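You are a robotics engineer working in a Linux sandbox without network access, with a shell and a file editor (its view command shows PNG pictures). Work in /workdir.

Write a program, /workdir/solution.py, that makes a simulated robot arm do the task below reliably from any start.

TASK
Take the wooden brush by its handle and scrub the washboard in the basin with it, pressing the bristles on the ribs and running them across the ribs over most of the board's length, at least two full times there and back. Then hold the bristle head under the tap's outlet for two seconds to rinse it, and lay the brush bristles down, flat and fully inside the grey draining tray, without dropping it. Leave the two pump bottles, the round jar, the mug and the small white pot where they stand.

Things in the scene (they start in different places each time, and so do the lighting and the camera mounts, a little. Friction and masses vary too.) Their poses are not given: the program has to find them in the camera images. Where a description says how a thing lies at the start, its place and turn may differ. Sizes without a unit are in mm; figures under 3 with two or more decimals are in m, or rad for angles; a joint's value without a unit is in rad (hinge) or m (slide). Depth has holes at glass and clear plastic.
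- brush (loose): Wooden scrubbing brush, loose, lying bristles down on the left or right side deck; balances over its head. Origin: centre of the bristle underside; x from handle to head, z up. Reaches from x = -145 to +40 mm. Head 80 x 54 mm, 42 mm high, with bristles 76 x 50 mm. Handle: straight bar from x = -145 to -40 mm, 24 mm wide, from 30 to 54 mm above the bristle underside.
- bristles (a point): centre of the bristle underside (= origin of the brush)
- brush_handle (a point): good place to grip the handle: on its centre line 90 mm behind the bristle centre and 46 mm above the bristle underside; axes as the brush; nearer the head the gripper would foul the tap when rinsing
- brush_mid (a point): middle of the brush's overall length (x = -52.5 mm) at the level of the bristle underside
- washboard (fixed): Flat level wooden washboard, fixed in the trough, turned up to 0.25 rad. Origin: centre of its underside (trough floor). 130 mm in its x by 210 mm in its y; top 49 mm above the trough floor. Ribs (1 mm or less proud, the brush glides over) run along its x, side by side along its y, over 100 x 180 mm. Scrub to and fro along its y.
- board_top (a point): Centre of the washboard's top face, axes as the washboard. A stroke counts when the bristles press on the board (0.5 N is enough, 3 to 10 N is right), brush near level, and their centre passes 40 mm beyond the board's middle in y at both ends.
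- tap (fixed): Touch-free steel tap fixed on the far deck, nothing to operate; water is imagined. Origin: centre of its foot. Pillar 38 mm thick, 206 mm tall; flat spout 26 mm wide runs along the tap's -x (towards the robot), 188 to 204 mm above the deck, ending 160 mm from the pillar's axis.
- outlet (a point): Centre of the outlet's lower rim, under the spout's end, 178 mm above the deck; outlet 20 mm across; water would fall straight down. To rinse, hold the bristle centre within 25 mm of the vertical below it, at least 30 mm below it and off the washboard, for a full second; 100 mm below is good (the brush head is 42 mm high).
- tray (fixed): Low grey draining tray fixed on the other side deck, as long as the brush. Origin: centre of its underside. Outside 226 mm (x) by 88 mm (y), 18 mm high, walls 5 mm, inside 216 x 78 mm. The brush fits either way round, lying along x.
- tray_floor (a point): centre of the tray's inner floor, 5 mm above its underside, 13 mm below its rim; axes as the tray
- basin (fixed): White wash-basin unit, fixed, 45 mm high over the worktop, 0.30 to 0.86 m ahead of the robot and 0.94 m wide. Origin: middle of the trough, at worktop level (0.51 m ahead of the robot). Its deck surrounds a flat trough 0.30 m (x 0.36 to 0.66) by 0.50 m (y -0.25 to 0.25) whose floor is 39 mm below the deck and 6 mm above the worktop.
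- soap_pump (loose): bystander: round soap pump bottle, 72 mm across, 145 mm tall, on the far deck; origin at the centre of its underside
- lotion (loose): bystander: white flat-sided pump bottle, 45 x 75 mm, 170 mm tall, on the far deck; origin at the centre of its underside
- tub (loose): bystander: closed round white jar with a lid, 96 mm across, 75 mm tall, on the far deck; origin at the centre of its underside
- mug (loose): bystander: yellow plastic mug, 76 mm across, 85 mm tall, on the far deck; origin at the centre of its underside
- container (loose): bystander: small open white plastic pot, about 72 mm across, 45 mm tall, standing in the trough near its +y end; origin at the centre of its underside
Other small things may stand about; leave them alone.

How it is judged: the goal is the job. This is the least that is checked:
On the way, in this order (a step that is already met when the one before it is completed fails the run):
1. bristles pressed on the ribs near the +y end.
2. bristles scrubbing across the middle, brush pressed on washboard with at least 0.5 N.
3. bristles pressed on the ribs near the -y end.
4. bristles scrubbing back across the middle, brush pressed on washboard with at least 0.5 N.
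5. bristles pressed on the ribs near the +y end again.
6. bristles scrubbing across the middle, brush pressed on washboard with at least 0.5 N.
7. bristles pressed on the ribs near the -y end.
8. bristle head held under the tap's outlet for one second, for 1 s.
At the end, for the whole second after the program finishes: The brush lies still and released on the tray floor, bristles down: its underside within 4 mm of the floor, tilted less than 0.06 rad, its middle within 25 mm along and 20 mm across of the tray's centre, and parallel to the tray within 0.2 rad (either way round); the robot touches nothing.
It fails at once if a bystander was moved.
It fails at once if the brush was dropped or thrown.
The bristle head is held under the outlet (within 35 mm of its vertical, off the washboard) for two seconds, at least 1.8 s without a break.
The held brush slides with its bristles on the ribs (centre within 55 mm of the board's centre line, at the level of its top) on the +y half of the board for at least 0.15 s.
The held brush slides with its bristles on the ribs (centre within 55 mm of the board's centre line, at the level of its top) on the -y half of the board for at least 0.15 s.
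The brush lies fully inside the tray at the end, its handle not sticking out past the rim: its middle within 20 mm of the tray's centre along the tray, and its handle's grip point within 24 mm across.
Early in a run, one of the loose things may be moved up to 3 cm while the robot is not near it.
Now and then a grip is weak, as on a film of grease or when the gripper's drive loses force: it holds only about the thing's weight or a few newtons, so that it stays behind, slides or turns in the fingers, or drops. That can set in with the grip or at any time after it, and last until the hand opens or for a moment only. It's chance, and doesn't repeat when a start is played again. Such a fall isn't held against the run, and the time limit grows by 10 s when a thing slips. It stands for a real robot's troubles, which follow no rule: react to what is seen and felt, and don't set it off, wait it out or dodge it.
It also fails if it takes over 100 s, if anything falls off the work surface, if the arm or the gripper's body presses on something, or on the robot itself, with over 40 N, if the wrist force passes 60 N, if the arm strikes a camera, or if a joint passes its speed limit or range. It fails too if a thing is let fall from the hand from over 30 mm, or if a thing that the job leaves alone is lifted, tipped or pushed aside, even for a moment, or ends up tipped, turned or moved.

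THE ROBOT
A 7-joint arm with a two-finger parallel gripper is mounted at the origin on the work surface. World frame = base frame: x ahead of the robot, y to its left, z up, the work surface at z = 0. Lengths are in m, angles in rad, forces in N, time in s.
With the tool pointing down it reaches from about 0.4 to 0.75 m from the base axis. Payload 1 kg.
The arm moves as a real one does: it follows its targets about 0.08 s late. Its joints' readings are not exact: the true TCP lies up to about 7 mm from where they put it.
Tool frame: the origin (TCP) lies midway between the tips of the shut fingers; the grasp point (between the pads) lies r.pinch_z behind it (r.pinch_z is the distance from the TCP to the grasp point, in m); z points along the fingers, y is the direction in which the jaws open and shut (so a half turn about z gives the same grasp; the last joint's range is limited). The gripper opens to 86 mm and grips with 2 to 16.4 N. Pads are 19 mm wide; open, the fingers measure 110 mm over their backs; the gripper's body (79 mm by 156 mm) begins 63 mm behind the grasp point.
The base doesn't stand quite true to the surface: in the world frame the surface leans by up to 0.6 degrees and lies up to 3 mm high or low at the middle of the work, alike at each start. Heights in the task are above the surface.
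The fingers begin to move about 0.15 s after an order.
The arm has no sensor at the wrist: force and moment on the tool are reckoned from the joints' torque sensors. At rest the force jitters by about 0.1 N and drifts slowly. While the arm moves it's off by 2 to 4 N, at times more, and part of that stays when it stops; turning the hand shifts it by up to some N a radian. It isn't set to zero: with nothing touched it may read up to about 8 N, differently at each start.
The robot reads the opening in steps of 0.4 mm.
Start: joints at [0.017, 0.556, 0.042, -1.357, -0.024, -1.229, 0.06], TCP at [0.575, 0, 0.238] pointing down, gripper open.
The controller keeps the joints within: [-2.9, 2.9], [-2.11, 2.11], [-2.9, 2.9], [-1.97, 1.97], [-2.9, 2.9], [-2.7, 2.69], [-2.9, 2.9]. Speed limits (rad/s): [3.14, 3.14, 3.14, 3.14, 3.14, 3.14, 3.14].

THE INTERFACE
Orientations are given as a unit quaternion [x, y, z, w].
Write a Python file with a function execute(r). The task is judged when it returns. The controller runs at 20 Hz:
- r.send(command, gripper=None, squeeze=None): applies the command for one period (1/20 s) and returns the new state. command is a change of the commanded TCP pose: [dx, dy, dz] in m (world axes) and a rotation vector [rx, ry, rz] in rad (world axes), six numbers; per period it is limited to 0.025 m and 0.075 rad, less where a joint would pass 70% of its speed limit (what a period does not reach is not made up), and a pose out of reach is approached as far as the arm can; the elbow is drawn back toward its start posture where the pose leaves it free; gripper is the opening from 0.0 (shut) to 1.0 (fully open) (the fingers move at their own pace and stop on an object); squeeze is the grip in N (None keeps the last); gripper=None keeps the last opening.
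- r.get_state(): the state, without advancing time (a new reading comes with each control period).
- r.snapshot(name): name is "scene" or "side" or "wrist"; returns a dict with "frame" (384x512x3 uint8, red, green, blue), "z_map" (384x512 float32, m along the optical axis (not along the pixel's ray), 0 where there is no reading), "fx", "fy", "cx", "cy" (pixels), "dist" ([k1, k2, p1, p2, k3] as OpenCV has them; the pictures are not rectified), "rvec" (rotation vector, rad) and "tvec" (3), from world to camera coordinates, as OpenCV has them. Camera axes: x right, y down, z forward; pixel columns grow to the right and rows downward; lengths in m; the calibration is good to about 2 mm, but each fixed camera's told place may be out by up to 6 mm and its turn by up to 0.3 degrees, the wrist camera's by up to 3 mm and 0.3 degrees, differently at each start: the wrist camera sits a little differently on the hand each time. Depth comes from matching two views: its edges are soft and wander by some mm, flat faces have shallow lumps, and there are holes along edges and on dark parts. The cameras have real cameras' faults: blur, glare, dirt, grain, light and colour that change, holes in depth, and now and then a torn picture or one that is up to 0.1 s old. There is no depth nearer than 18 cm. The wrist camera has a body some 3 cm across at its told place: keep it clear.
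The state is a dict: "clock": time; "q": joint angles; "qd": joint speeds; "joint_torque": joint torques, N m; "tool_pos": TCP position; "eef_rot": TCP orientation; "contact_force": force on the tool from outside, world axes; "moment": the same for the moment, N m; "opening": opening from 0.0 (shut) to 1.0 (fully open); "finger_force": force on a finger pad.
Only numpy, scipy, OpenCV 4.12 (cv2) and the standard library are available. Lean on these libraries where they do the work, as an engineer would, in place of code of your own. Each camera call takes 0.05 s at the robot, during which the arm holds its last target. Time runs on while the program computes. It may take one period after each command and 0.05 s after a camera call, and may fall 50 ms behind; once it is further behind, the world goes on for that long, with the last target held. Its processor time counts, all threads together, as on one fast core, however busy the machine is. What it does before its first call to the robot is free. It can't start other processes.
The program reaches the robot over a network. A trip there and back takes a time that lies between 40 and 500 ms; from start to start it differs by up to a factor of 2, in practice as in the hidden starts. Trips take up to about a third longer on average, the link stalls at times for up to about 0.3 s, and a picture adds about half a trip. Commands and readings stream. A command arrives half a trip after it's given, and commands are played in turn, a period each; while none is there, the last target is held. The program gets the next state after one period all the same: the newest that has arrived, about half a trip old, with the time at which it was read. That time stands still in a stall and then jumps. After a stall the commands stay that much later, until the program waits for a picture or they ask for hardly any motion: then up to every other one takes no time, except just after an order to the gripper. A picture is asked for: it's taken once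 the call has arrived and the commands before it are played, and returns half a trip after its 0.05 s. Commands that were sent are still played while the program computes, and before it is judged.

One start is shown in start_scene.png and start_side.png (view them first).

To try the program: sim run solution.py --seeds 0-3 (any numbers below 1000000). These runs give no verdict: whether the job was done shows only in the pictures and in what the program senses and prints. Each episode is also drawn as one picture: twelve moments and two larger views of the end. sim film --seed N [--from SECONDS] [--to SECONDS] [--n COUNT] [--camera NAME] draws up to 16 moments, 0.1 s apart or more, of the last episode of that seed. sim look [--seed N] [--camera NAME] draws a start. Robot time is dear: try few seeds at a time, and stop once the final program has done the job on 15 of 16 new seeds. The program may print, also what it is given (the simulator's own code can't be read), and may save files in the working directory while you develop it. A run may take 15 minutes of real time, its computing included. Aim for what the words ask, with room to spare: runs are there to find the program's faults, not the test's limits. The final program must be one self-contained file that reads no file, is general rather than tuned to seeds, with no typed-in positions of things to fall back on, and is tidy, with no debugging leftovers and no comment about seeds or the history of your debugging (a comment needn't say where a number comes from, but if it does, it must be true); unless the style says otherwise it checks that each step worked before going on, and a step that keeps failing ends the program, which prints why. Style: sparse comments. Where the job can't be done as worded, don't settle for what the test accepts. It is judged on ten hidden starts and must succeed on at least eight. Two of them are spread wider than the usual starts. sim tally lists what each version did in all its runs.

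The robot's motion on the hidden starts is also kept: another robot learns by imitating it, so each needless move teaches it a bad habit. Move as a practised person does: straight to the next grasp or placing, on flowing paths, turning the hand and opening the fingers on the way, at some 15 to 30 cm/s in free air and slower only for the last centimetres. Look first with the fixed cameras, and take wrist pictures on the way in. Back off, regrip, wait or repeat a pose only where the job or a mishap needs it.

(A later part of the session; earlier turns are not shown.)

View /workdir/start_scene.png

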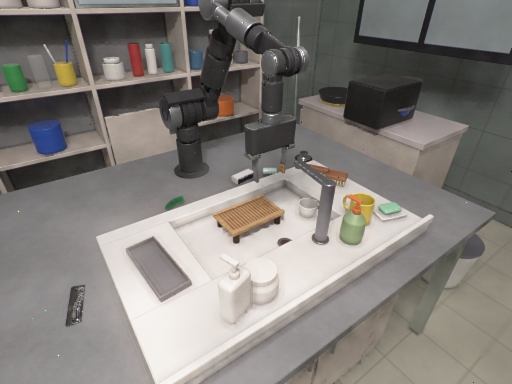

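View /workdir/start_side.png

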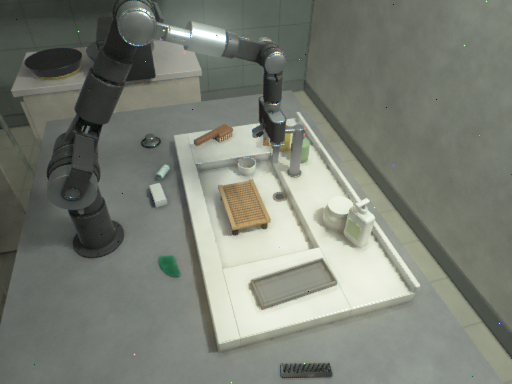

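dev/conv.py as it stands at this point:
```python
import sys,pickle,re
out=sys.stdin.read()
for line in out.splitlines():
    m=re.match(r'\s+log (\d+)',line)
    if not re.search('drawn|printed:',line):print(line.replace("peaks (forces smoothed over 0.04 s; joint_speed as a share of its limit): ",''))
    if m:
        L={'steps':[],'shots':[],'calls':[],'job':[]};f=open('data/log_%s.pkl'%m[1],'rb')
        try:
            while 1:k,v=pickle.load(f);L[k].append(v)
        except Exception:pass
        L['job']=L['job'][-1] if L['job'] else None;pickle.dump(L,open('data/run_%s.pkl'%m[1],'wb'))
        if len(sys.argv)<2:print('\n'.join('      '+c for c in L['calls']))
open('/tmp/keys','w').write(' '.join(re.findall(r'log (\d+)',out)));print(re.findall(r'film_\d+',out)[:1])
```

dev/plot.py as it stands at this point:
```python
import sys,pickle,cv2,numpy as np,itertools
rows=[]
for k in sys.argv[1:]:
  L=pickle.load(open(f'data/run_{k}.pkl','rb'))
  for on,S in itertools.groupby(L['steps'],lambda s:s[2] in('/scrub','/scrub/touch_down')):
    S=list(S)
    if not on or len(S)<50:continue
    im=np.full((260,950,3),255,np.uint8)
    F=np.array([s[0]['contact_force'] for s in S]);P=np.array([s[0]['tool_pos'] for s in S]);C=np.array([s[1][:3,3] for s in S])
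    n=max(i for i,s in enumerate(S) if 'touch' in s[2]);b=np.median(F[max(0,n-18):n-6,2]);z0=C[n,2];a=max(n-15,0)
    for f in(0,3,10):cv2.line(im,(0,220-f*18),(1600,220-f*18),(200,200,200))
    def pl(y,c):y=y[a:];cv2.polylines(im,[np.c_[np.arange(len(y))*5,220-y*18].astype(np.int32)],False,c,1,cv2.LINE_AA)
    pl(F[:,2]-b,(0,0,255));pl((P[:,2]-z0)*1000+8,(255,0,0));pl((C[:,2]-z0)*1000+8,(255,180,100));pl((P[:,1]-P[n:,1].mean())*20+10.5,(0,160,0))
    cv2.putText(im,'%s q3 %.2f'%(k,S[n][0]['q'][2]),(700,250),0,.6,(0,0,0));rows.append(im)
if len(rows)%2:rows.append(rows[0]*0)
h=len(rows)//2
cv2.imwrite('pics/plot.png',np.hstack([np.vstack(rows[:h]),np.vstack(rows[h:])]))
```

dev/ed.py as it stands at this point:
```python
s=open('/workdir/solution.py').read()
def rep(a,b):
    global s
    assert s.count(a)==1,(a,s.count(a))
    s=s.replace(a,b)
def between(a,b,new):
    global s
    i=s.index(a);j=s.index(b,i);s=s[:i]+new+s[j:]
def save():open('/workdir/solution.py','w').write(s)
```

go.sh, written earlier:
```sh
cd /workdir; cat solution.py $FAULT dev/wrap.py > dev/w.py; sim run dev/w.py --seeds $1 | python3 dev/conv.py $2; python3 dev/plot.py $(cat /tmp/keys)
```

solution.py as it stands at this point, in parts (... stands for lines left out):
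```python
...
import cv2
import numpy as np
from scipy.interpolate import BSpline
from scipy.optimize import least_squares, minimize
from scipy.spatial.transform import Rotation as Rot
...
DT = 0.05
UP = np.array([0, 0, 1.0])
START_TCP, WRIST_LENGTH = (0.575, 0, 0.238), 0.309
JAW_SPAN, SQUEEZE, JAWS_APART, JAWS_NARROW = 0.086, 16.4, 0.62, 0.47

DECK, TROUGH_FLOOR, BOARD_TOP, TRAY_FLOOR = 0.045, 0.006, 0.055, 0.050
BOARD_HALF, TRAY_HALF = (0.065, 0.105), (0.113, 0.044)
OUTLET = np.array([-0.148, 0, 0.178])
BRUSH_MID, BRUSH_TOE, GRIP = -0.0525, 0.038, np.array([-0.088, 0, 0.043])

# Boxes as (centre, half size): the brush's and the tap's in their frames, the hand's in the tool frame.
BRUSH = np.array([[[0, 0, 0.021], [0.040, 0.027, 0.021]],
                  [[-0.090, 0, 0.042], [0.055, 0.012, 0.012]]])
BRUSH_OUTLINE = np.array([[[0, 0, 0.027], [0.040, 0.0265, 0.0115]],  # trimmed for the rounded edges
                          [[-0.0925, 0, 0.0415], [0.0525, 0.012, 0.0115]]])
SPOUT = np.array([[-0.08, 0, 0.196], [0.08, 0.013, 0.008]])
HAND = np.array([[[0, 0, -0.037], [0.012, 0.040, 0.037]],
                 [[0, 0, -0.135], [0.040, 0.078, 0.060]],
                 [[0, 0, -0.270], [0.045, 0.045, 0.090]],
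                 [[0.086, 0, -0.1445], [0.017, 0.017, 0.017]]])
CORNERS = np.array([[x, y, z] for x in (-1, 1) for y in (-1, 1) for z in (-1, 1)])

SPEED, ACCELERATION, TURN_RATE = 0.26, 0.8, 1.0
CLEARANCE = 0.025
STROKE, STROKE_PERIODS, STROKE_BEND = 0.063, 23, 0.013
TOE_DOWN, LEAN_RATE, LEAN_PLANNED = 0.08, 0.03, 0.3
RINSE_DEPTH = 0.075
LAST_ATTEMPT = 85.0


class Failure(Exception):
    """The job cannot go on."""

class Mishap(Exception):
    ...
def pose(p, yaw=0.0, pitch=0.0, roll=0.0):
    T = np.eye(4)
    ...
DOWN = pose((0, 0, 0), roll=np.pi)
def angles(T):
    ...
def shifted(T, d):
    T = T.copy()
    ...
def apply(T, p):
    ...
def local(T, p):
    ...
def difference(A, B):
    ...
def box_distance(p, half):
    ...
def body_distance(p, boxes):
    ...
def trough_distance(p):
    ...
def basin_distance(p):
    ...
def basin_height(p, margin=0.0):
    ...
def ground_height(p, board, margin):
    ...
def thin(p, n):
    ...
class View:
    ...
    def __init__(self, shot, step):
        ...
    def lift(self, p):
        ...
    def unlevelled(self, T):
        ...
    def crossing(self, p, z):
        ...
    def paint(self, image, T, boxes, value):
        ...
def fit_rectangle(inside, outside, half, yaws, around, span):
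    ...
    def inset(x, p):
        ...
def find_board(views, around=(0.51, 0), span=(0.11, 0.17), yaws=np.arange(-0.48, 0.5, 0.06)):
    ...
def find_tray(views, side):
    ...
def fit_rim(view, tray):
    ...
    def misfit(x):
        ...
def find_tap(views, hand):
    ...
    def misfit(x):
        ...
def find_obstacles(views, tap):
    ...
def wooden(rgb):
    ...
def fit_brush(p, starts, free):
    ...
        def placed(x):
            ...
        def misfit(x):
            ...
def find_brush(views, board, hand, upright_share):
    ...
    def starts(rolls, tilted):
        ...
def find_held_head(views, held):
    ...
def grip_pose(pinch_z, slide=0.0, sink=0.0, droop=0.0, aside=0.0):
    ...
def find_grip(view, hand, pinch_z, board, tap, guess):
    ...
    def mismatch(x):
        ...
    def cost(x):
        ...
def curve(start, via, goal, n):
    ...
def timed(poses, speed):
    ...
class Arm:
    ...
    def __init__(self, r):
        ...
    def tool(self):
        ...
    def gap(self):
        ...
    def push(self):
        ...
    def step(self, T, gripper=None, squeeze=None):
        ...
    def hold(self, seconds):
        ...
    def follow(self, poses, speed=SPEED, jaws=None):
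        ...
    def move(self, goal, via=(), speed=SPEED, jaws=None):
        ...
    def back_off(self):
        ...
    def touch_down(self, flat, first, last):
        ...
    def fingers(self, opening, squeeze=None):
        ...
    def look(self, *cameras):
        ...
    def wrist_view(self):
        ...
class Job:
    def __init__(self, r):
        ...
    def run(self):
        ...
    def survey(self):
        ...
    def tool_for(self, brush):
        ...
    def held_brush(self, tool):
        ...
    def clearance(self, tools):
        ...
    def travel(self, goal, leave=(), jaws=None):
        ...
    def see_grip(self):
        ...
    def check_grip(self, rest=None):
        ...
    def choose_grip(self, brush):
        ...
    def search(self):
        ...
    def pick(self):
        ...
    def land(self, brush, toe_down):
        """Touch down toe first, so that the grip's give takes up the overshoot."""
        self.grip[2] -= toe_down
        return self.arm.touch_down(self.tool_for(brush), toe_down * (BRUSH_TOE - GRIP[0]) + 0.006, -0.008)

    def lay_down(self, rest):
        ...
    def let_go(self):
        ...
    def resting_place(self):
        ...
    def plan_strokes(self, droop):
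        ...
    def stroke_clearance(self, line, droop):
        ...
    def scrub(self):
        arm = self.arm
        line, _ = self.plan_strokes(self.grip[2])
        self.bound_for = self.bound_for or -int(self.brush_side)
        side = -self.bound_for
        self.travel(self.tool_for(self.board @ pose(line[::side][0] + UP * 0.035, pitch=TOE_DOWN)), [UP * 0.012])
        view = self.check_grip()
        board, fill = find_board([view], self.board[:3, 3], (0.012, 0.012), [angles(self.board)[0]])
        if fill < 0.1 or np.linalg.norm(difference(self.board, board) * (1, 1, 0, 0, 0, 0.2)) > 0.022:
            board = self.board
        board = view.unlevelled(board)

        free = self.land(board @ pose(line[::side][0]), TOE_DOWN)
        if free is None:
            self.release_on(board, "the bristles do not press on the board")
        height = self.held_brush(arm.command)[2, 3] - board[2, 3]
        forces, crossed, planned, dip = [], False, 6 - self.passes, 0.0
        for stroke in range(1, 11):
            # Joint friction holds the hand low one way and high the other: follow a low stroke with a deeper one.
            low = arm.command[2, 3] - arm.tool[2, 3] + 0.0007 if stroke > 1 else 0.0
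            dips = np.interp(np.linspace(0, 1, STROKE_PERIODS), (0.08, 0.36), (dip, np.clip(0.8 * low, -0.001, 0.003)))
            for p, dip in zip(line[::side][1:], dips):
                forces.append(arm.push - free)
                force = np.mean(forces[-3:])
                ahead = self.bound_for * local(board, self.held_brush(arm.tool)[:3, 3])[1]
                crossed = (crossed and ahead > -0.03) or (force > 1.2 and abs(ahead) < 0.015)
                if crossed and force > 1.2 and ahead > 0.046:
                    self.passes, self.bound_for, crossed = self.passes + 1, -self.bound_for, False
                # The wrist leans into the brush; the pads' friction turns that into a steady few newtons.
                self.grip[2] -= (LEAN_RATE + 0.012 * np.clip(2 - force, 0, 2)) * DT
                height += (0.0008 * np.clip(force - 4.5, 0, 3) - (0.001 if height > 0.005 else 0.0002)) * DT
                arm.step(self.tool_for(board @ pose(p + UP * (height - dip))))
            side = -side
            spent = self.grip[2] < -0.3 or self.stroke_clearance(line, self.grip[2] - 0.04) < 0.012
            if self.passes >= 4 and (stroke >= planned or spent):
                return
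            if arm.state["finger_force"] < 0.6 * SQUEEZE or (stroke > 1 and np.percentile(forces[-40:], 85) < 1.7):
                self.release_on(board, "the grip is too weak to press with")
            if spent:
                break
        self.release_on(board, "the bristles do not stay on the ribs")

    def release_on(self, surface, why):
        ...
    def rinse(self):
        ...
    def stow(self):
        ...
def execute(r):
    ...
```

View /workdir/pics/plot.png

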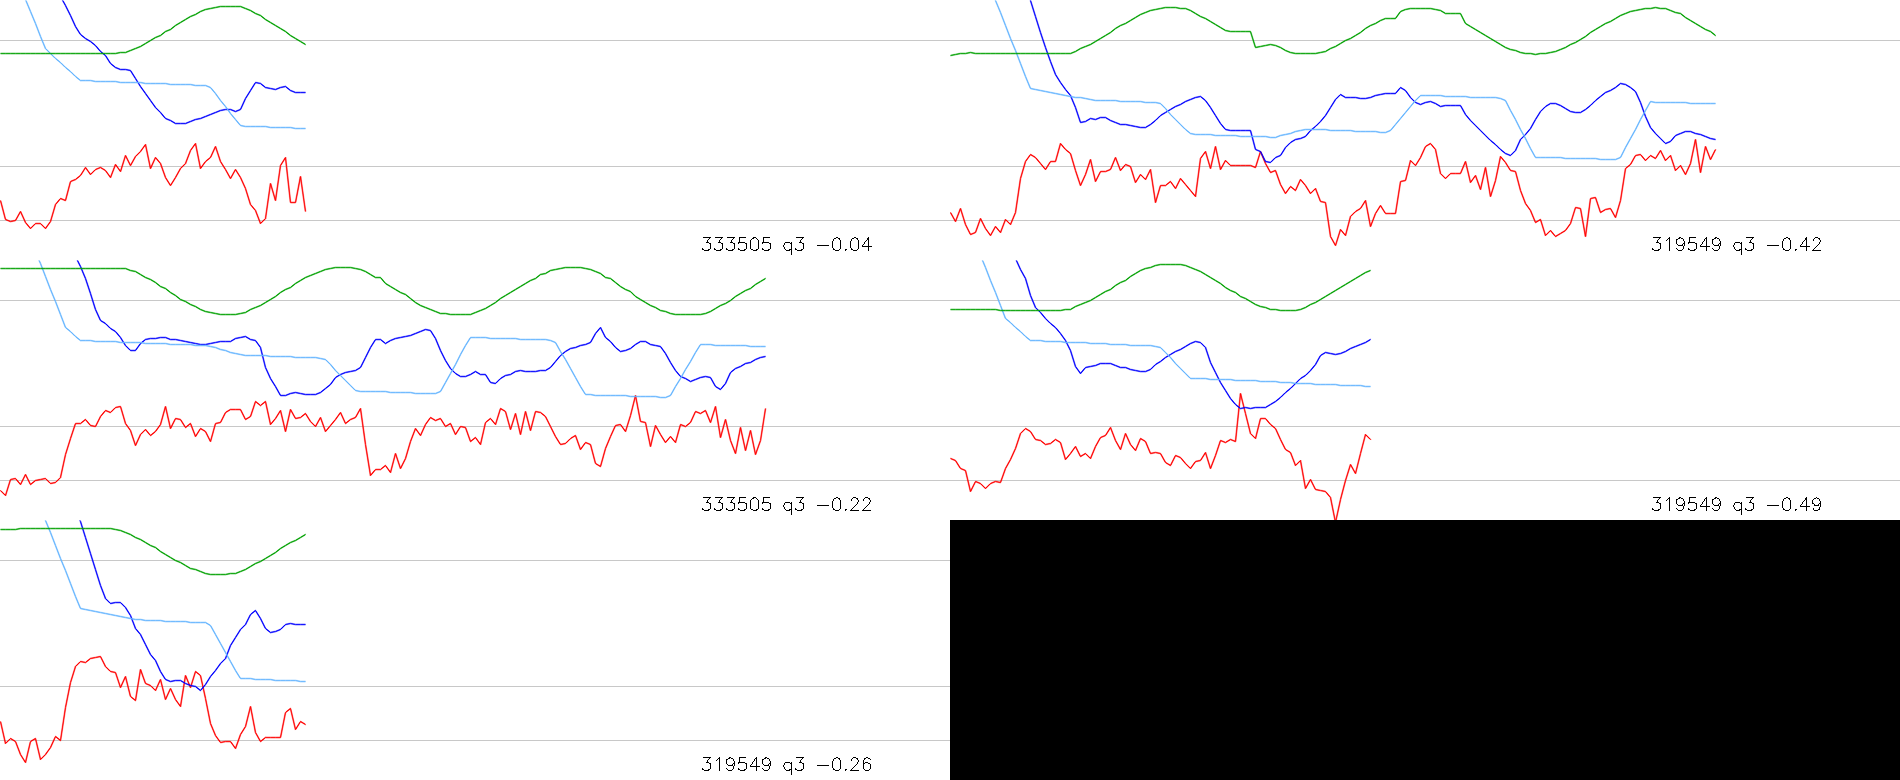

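```bash
cd /workdir; cat > dev/x_scrub.py <<'E'

def _scrub(self,w0,dg,pulse,fb,n=23):
    global STROKE_PERIODS
    STROKE_PERIODS=n
    arm=self.arm;line,_=self.plan_strokes(self.grip[2]);side=1 if local(self.board,arm.command[:3,3])[1]>0 else -1
    self.travel(self.tool_for(self.board@pose(line[::side][0]+UP*.035,pitch=TOE_DOWN)),[UP*.012])
    view=self.check_grip();board=view.unlevelled(shifted(self.board,(-.006,.006,0)))
    free=self.land(board@pose(line[::side][0]),TOE_DOWN)
    if free is None:self.release_on(board,'none')
    height=self.held_brush(arm.command)[2,3]-board[2,3];F=[];Y=[];dip=0;g0=self.grip[2];toe=np.linalg.inv(grip_pose(self.pinch_z,*self.grip))@(BRUSH_TOE,0,0,1);lowest=1;paid=[0]*8
    for stroke in range(1,7):
        low=arm.command[2,3]-arm.tool[2,3] if stroke>1 else -.0007
        ph=np.linspace(0,1,n)
        dips=np.interp(ph,(.08,.36),(dip,np.clip(dg*(low+.0007),-.003,.003)))
        ex=np.diff(np.interp(ph,(.08,.5),(0,pulse*np.clip(low+.0025,0,.006)/.126)),prepend=0)
        for p,dip,e in zip(line[::side][1:],dips,ex):
            F.append(arm.push-free);f=np.mean(F[-3:]);Y.append(local(board,self.held_brush(arm.tool)[:3,3])[1])
            z=(arm.tool@toe)[2];lowest=min(lowest,z);x=fb*np.clip(z-lowest-sum(paid[-8:]),0,.001);paid.append(x)
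            self.grip[2]-=(w0+.012*np.clip(2-f,0,2))*DT+e+x/.126
            height+=(.0008*np.clip(f-4.5,0,3)-(.001 if height>.005 else .0002))*DT
            arm.step(self.tool_for(board@pose(p+UP*(height-dip))))
        side=-side
    for _ in range(5):arm.hold(DT);F.append(arm.push-free);Y.append(local(board,self.held_brush(arm.tool)[:3,3])[1])
    F=np.array(F);Y=np.array(Y);c=np.nonzero(np.diff(np.sign(Y)))[0]
    print('variant',w0,dg,pulse,fb,n,'lean %.2f duty %.2f'%(g0-self.grip[2],np.mean(F>1.2)),'mid',np.array([F[i-1:i+3].mean() for i in c]).round(1))
    self.release_on(board,'next')
def _run(self):
    self.survey()
    for v in VARS:
        for _ in range(3):
            try:
                self.pick();self.scrub(*v)
            except Mishap as m:
                self.let_go()
                if str(m)=='next':break
                print(m)
        if self.arm.state['clock']>82:break
Job.scrub=_scrub;Job.run=_run
VARS=[(.015,0,1,0),(.03,1.,0,0),(.015,0,1,0),(.025,0,0,1),(.042,0,0,0)]
E
cat solution.py dev/x_scrub.py dev/wrap.py > dev/w.py; sim run dev/w.py --seeds 2,13 | python3 dev/conv.py q;python3 dev/plot.py $(cat /tmp/keys)
```

View /workdir/pics/plot.png

```text
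seed 2: ran (81.2 s, 0.41 s of it while the program computed)
  {'wrist_N': 3.98, 'joint_speed': 0.26}
    log 333505
    variant 0.015 0 1 0 23 lean 0.25 duty 0.81 mid [2.8 1.2 2.4 2.4 3.3 2.4]
    variant 0.03 1.0 0 0 23 lean 0.25 duty 0.71 mid [ 2.7 -0.3 -0.4  1.8  0.4  2.2]
    variant 0.015 0 1 0 23 lean 0.25 duty 0.84 mid [3.6 2.5 3.5 3.1 2.6 2.8]
    variant 0.025 0 0 1 23 lean 0.29 duty 0.72 mid [ 3.4 -0.7  2.2 -0.   2.2  1.9]
    variant 0.042 0 0 0 23 lean 0.33 duty 0.78 mid [3.  0.6 2.5 0.9 2.5 1.8]
    done
    lie [  81.2 -528.4    1.7] passes 0
seed 13: ran (79.38 s, 0.26 s of it while the program computed)
  {'wrist_N': 6.77, 'joint_speed': 0.24}
    log 319549
    variant 0.015 0 1 0 23 lean 0.23 duty 0.84 mid [2.3 1.1 4.1 1.1 3.4 3.6]
    variant 0.03 1.0 0 0 23 lean 0.23 duty 0.85 mid [2.3 0.6 3.1 2.6 3.1 3.6]
    variant 0.015 0 1 0 23 lean 0.22 duty 0.87 mid [2.9 1.3 3.  1.2 3.5 2.4]
    variant 0.025 0 0 1 23 lean 0.27 duty 0.80 mid [ 2.2  0.9  2.9 -0.1  3.   3.7]
    variant 0.042 0 0 0 23 lean 0.31 duty 0.83 mid [2.2 0.3 2.4 1.4 3.  3.4]
    done
    lie [ -1.9 391.4   3.3] passes 0
2 run
['film_50']
```

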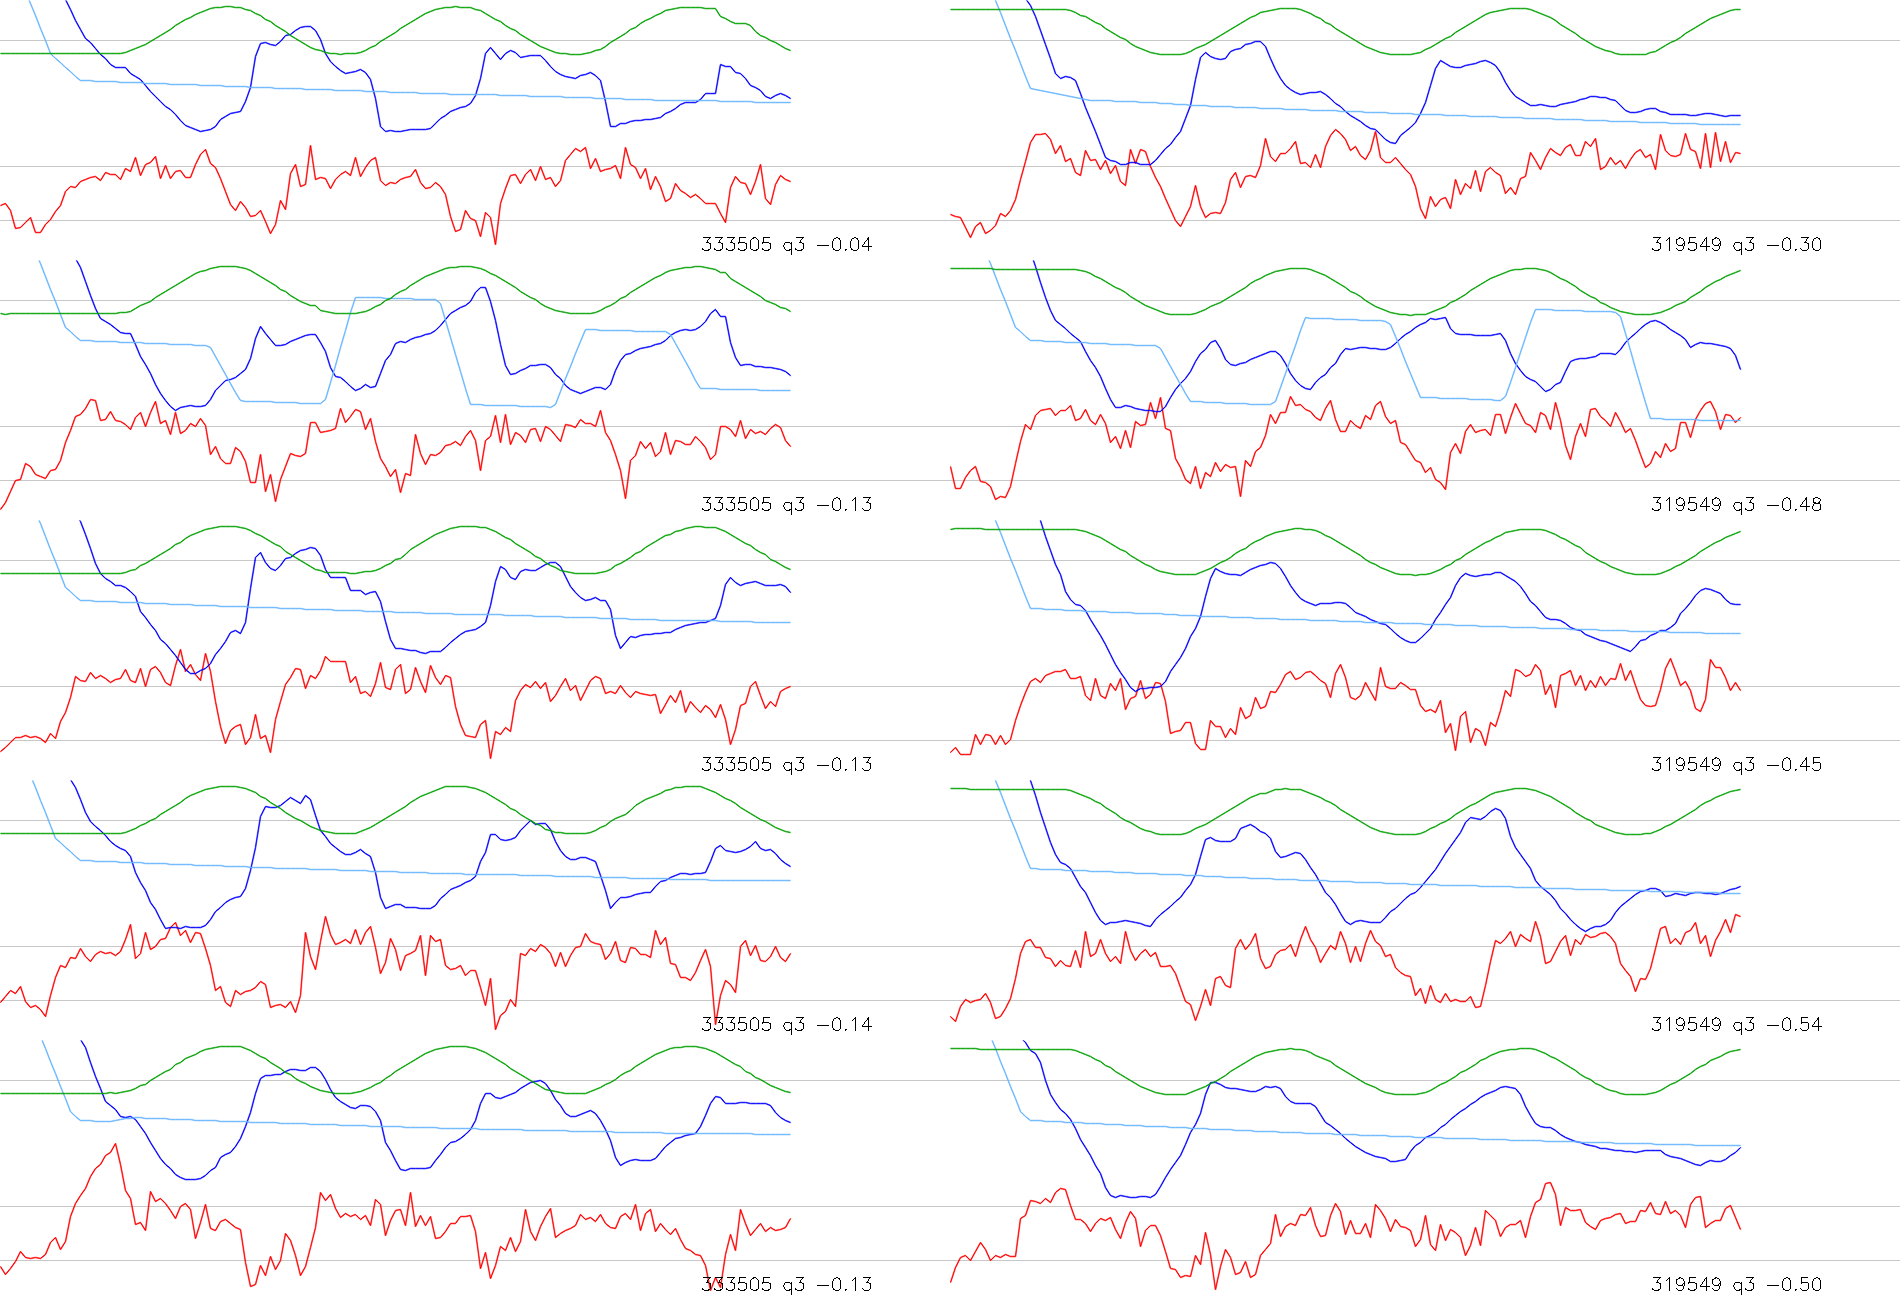

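```bash
cd /workdir; python3 - <<'E'
import sys;sys.path.insert(0,'dev')
from ed import *
rep("= 0.08, 0.03, 0.3\n","= 0.08, 0.015, 0.33\n")
between("        forces, crossed, planned, dip","                forces.append",'''        forces, crossed, planned = [], False, 6 - self.passes
        early = np.diff(np.minimum(np.linspace(0, 1 / 0.45, STROKE_PERIODS + 1), 1))
        for stroke in range(1, 11):
            # Joint friction holds the hand low one way and high the other: lean in as it comes back up.
            low = arm.command[2, 3] - arm.tool[2, 3] if stroke > 1 else -0.001
            catch_up = np.clip(1.3 * low + 0.003, 0.001, 0.008) / TOE_LEVER
            for p, share in zip(line[::side][1:], early):
''')
rep("np.clip(2 - force, 0, 2)) * DT\n","np.clip(2 - force, 0, 2)) * DT + share * catch_up\n")
rep("UP * (height - dip)","UP * height")
rep("force > 1.2 and abs(ahead)","force > PRESSED and abs(ahead)");rep("crossed and force > 1.2 and","crossed and force > PRESSED and")
rep("RINSE_DEPTH = 0.075","PRESSED = 1.1\nRINSE_DEPTH = 0.075")
rep("toe_down * (BRUSH_TOE - GRIP[0])","toe_down * TOE_LEVER")
rep("np.array([-0.088, 0, 0.043])\n","np.array([-0.088, 0, 0.043])\nTOE_LEVER = BRUSH_TOE - GRIP[0]\n")
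save()
E
bash dev/go.sh 100-107 q
```

View /workdir/pics/plot.png

```text
seed 100: ran (28.25 s, 0.18 s of it while the program computed)
  {'wrist_N': 3.78, 'joint_speed': 0.47}
    log 320314
    done
    lie [ 0.5  0.2 -0.1] passes 5
seed 101: ran (43.28 s, 0.42 s of it while the program computed)
  {'wrist_N': 6.41, 'joint_speed': 0.62}
    log 340057
    9.1 s: the brush has slipped in the fingers
    18.1 s: the brush has slipped in the fingers
    done
    lie [-0.3  2.6 -0.2] passes 5
seed 102: ran (28.94 s, 0.17 s of it while the program computed)
  {'wrist_N': 3.76, 'joint_speed': 0.36}
    log 311646
    done
    lie [ 0.7 -0.2 -0.2] passes 5
seed 103: ran (29.15 s, 0.07 s of it while the program computed)
  {'wrist_N': 3.48, 'joint_speed': 0.7}
    log 319391
    done
    lie [-0.5  1.8 -0.3] passes 5
seed 104: ran (29.41 s, 0.17 s of it while the program computed)
  {'wrist_N': 5.94, 'joint_speed': 0.28}
    log 287088
    done
    lie [ 0.8  0.6 -0.4] passes 6
seed 105: ran (29.92 s, 0.37 s of it while the program computed)
  {'wrist_N': 5.4, 'joint_speed': 0.21}
    log 323761
    done
    lie [ 1.3 -1.3 -0.3] passes 5
seed 106: ran (28.49 s, 0.07 s of it while the program computed)
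  {'wrist_N': 3.03, 'joint_speed': 0.31}
    log 308922
    done
    lie [ 0.7 -1.5 -0.2] passes 5
seed 107: ran (27.55 s, 0.26 s of it while the program computed)
  {'wrist_N': 3.56, 'joint_speed': 0.24}
    log 310907
    done
    lie [-0.1 -0.2  0.1] passes 5
8 run
['film_58']
```

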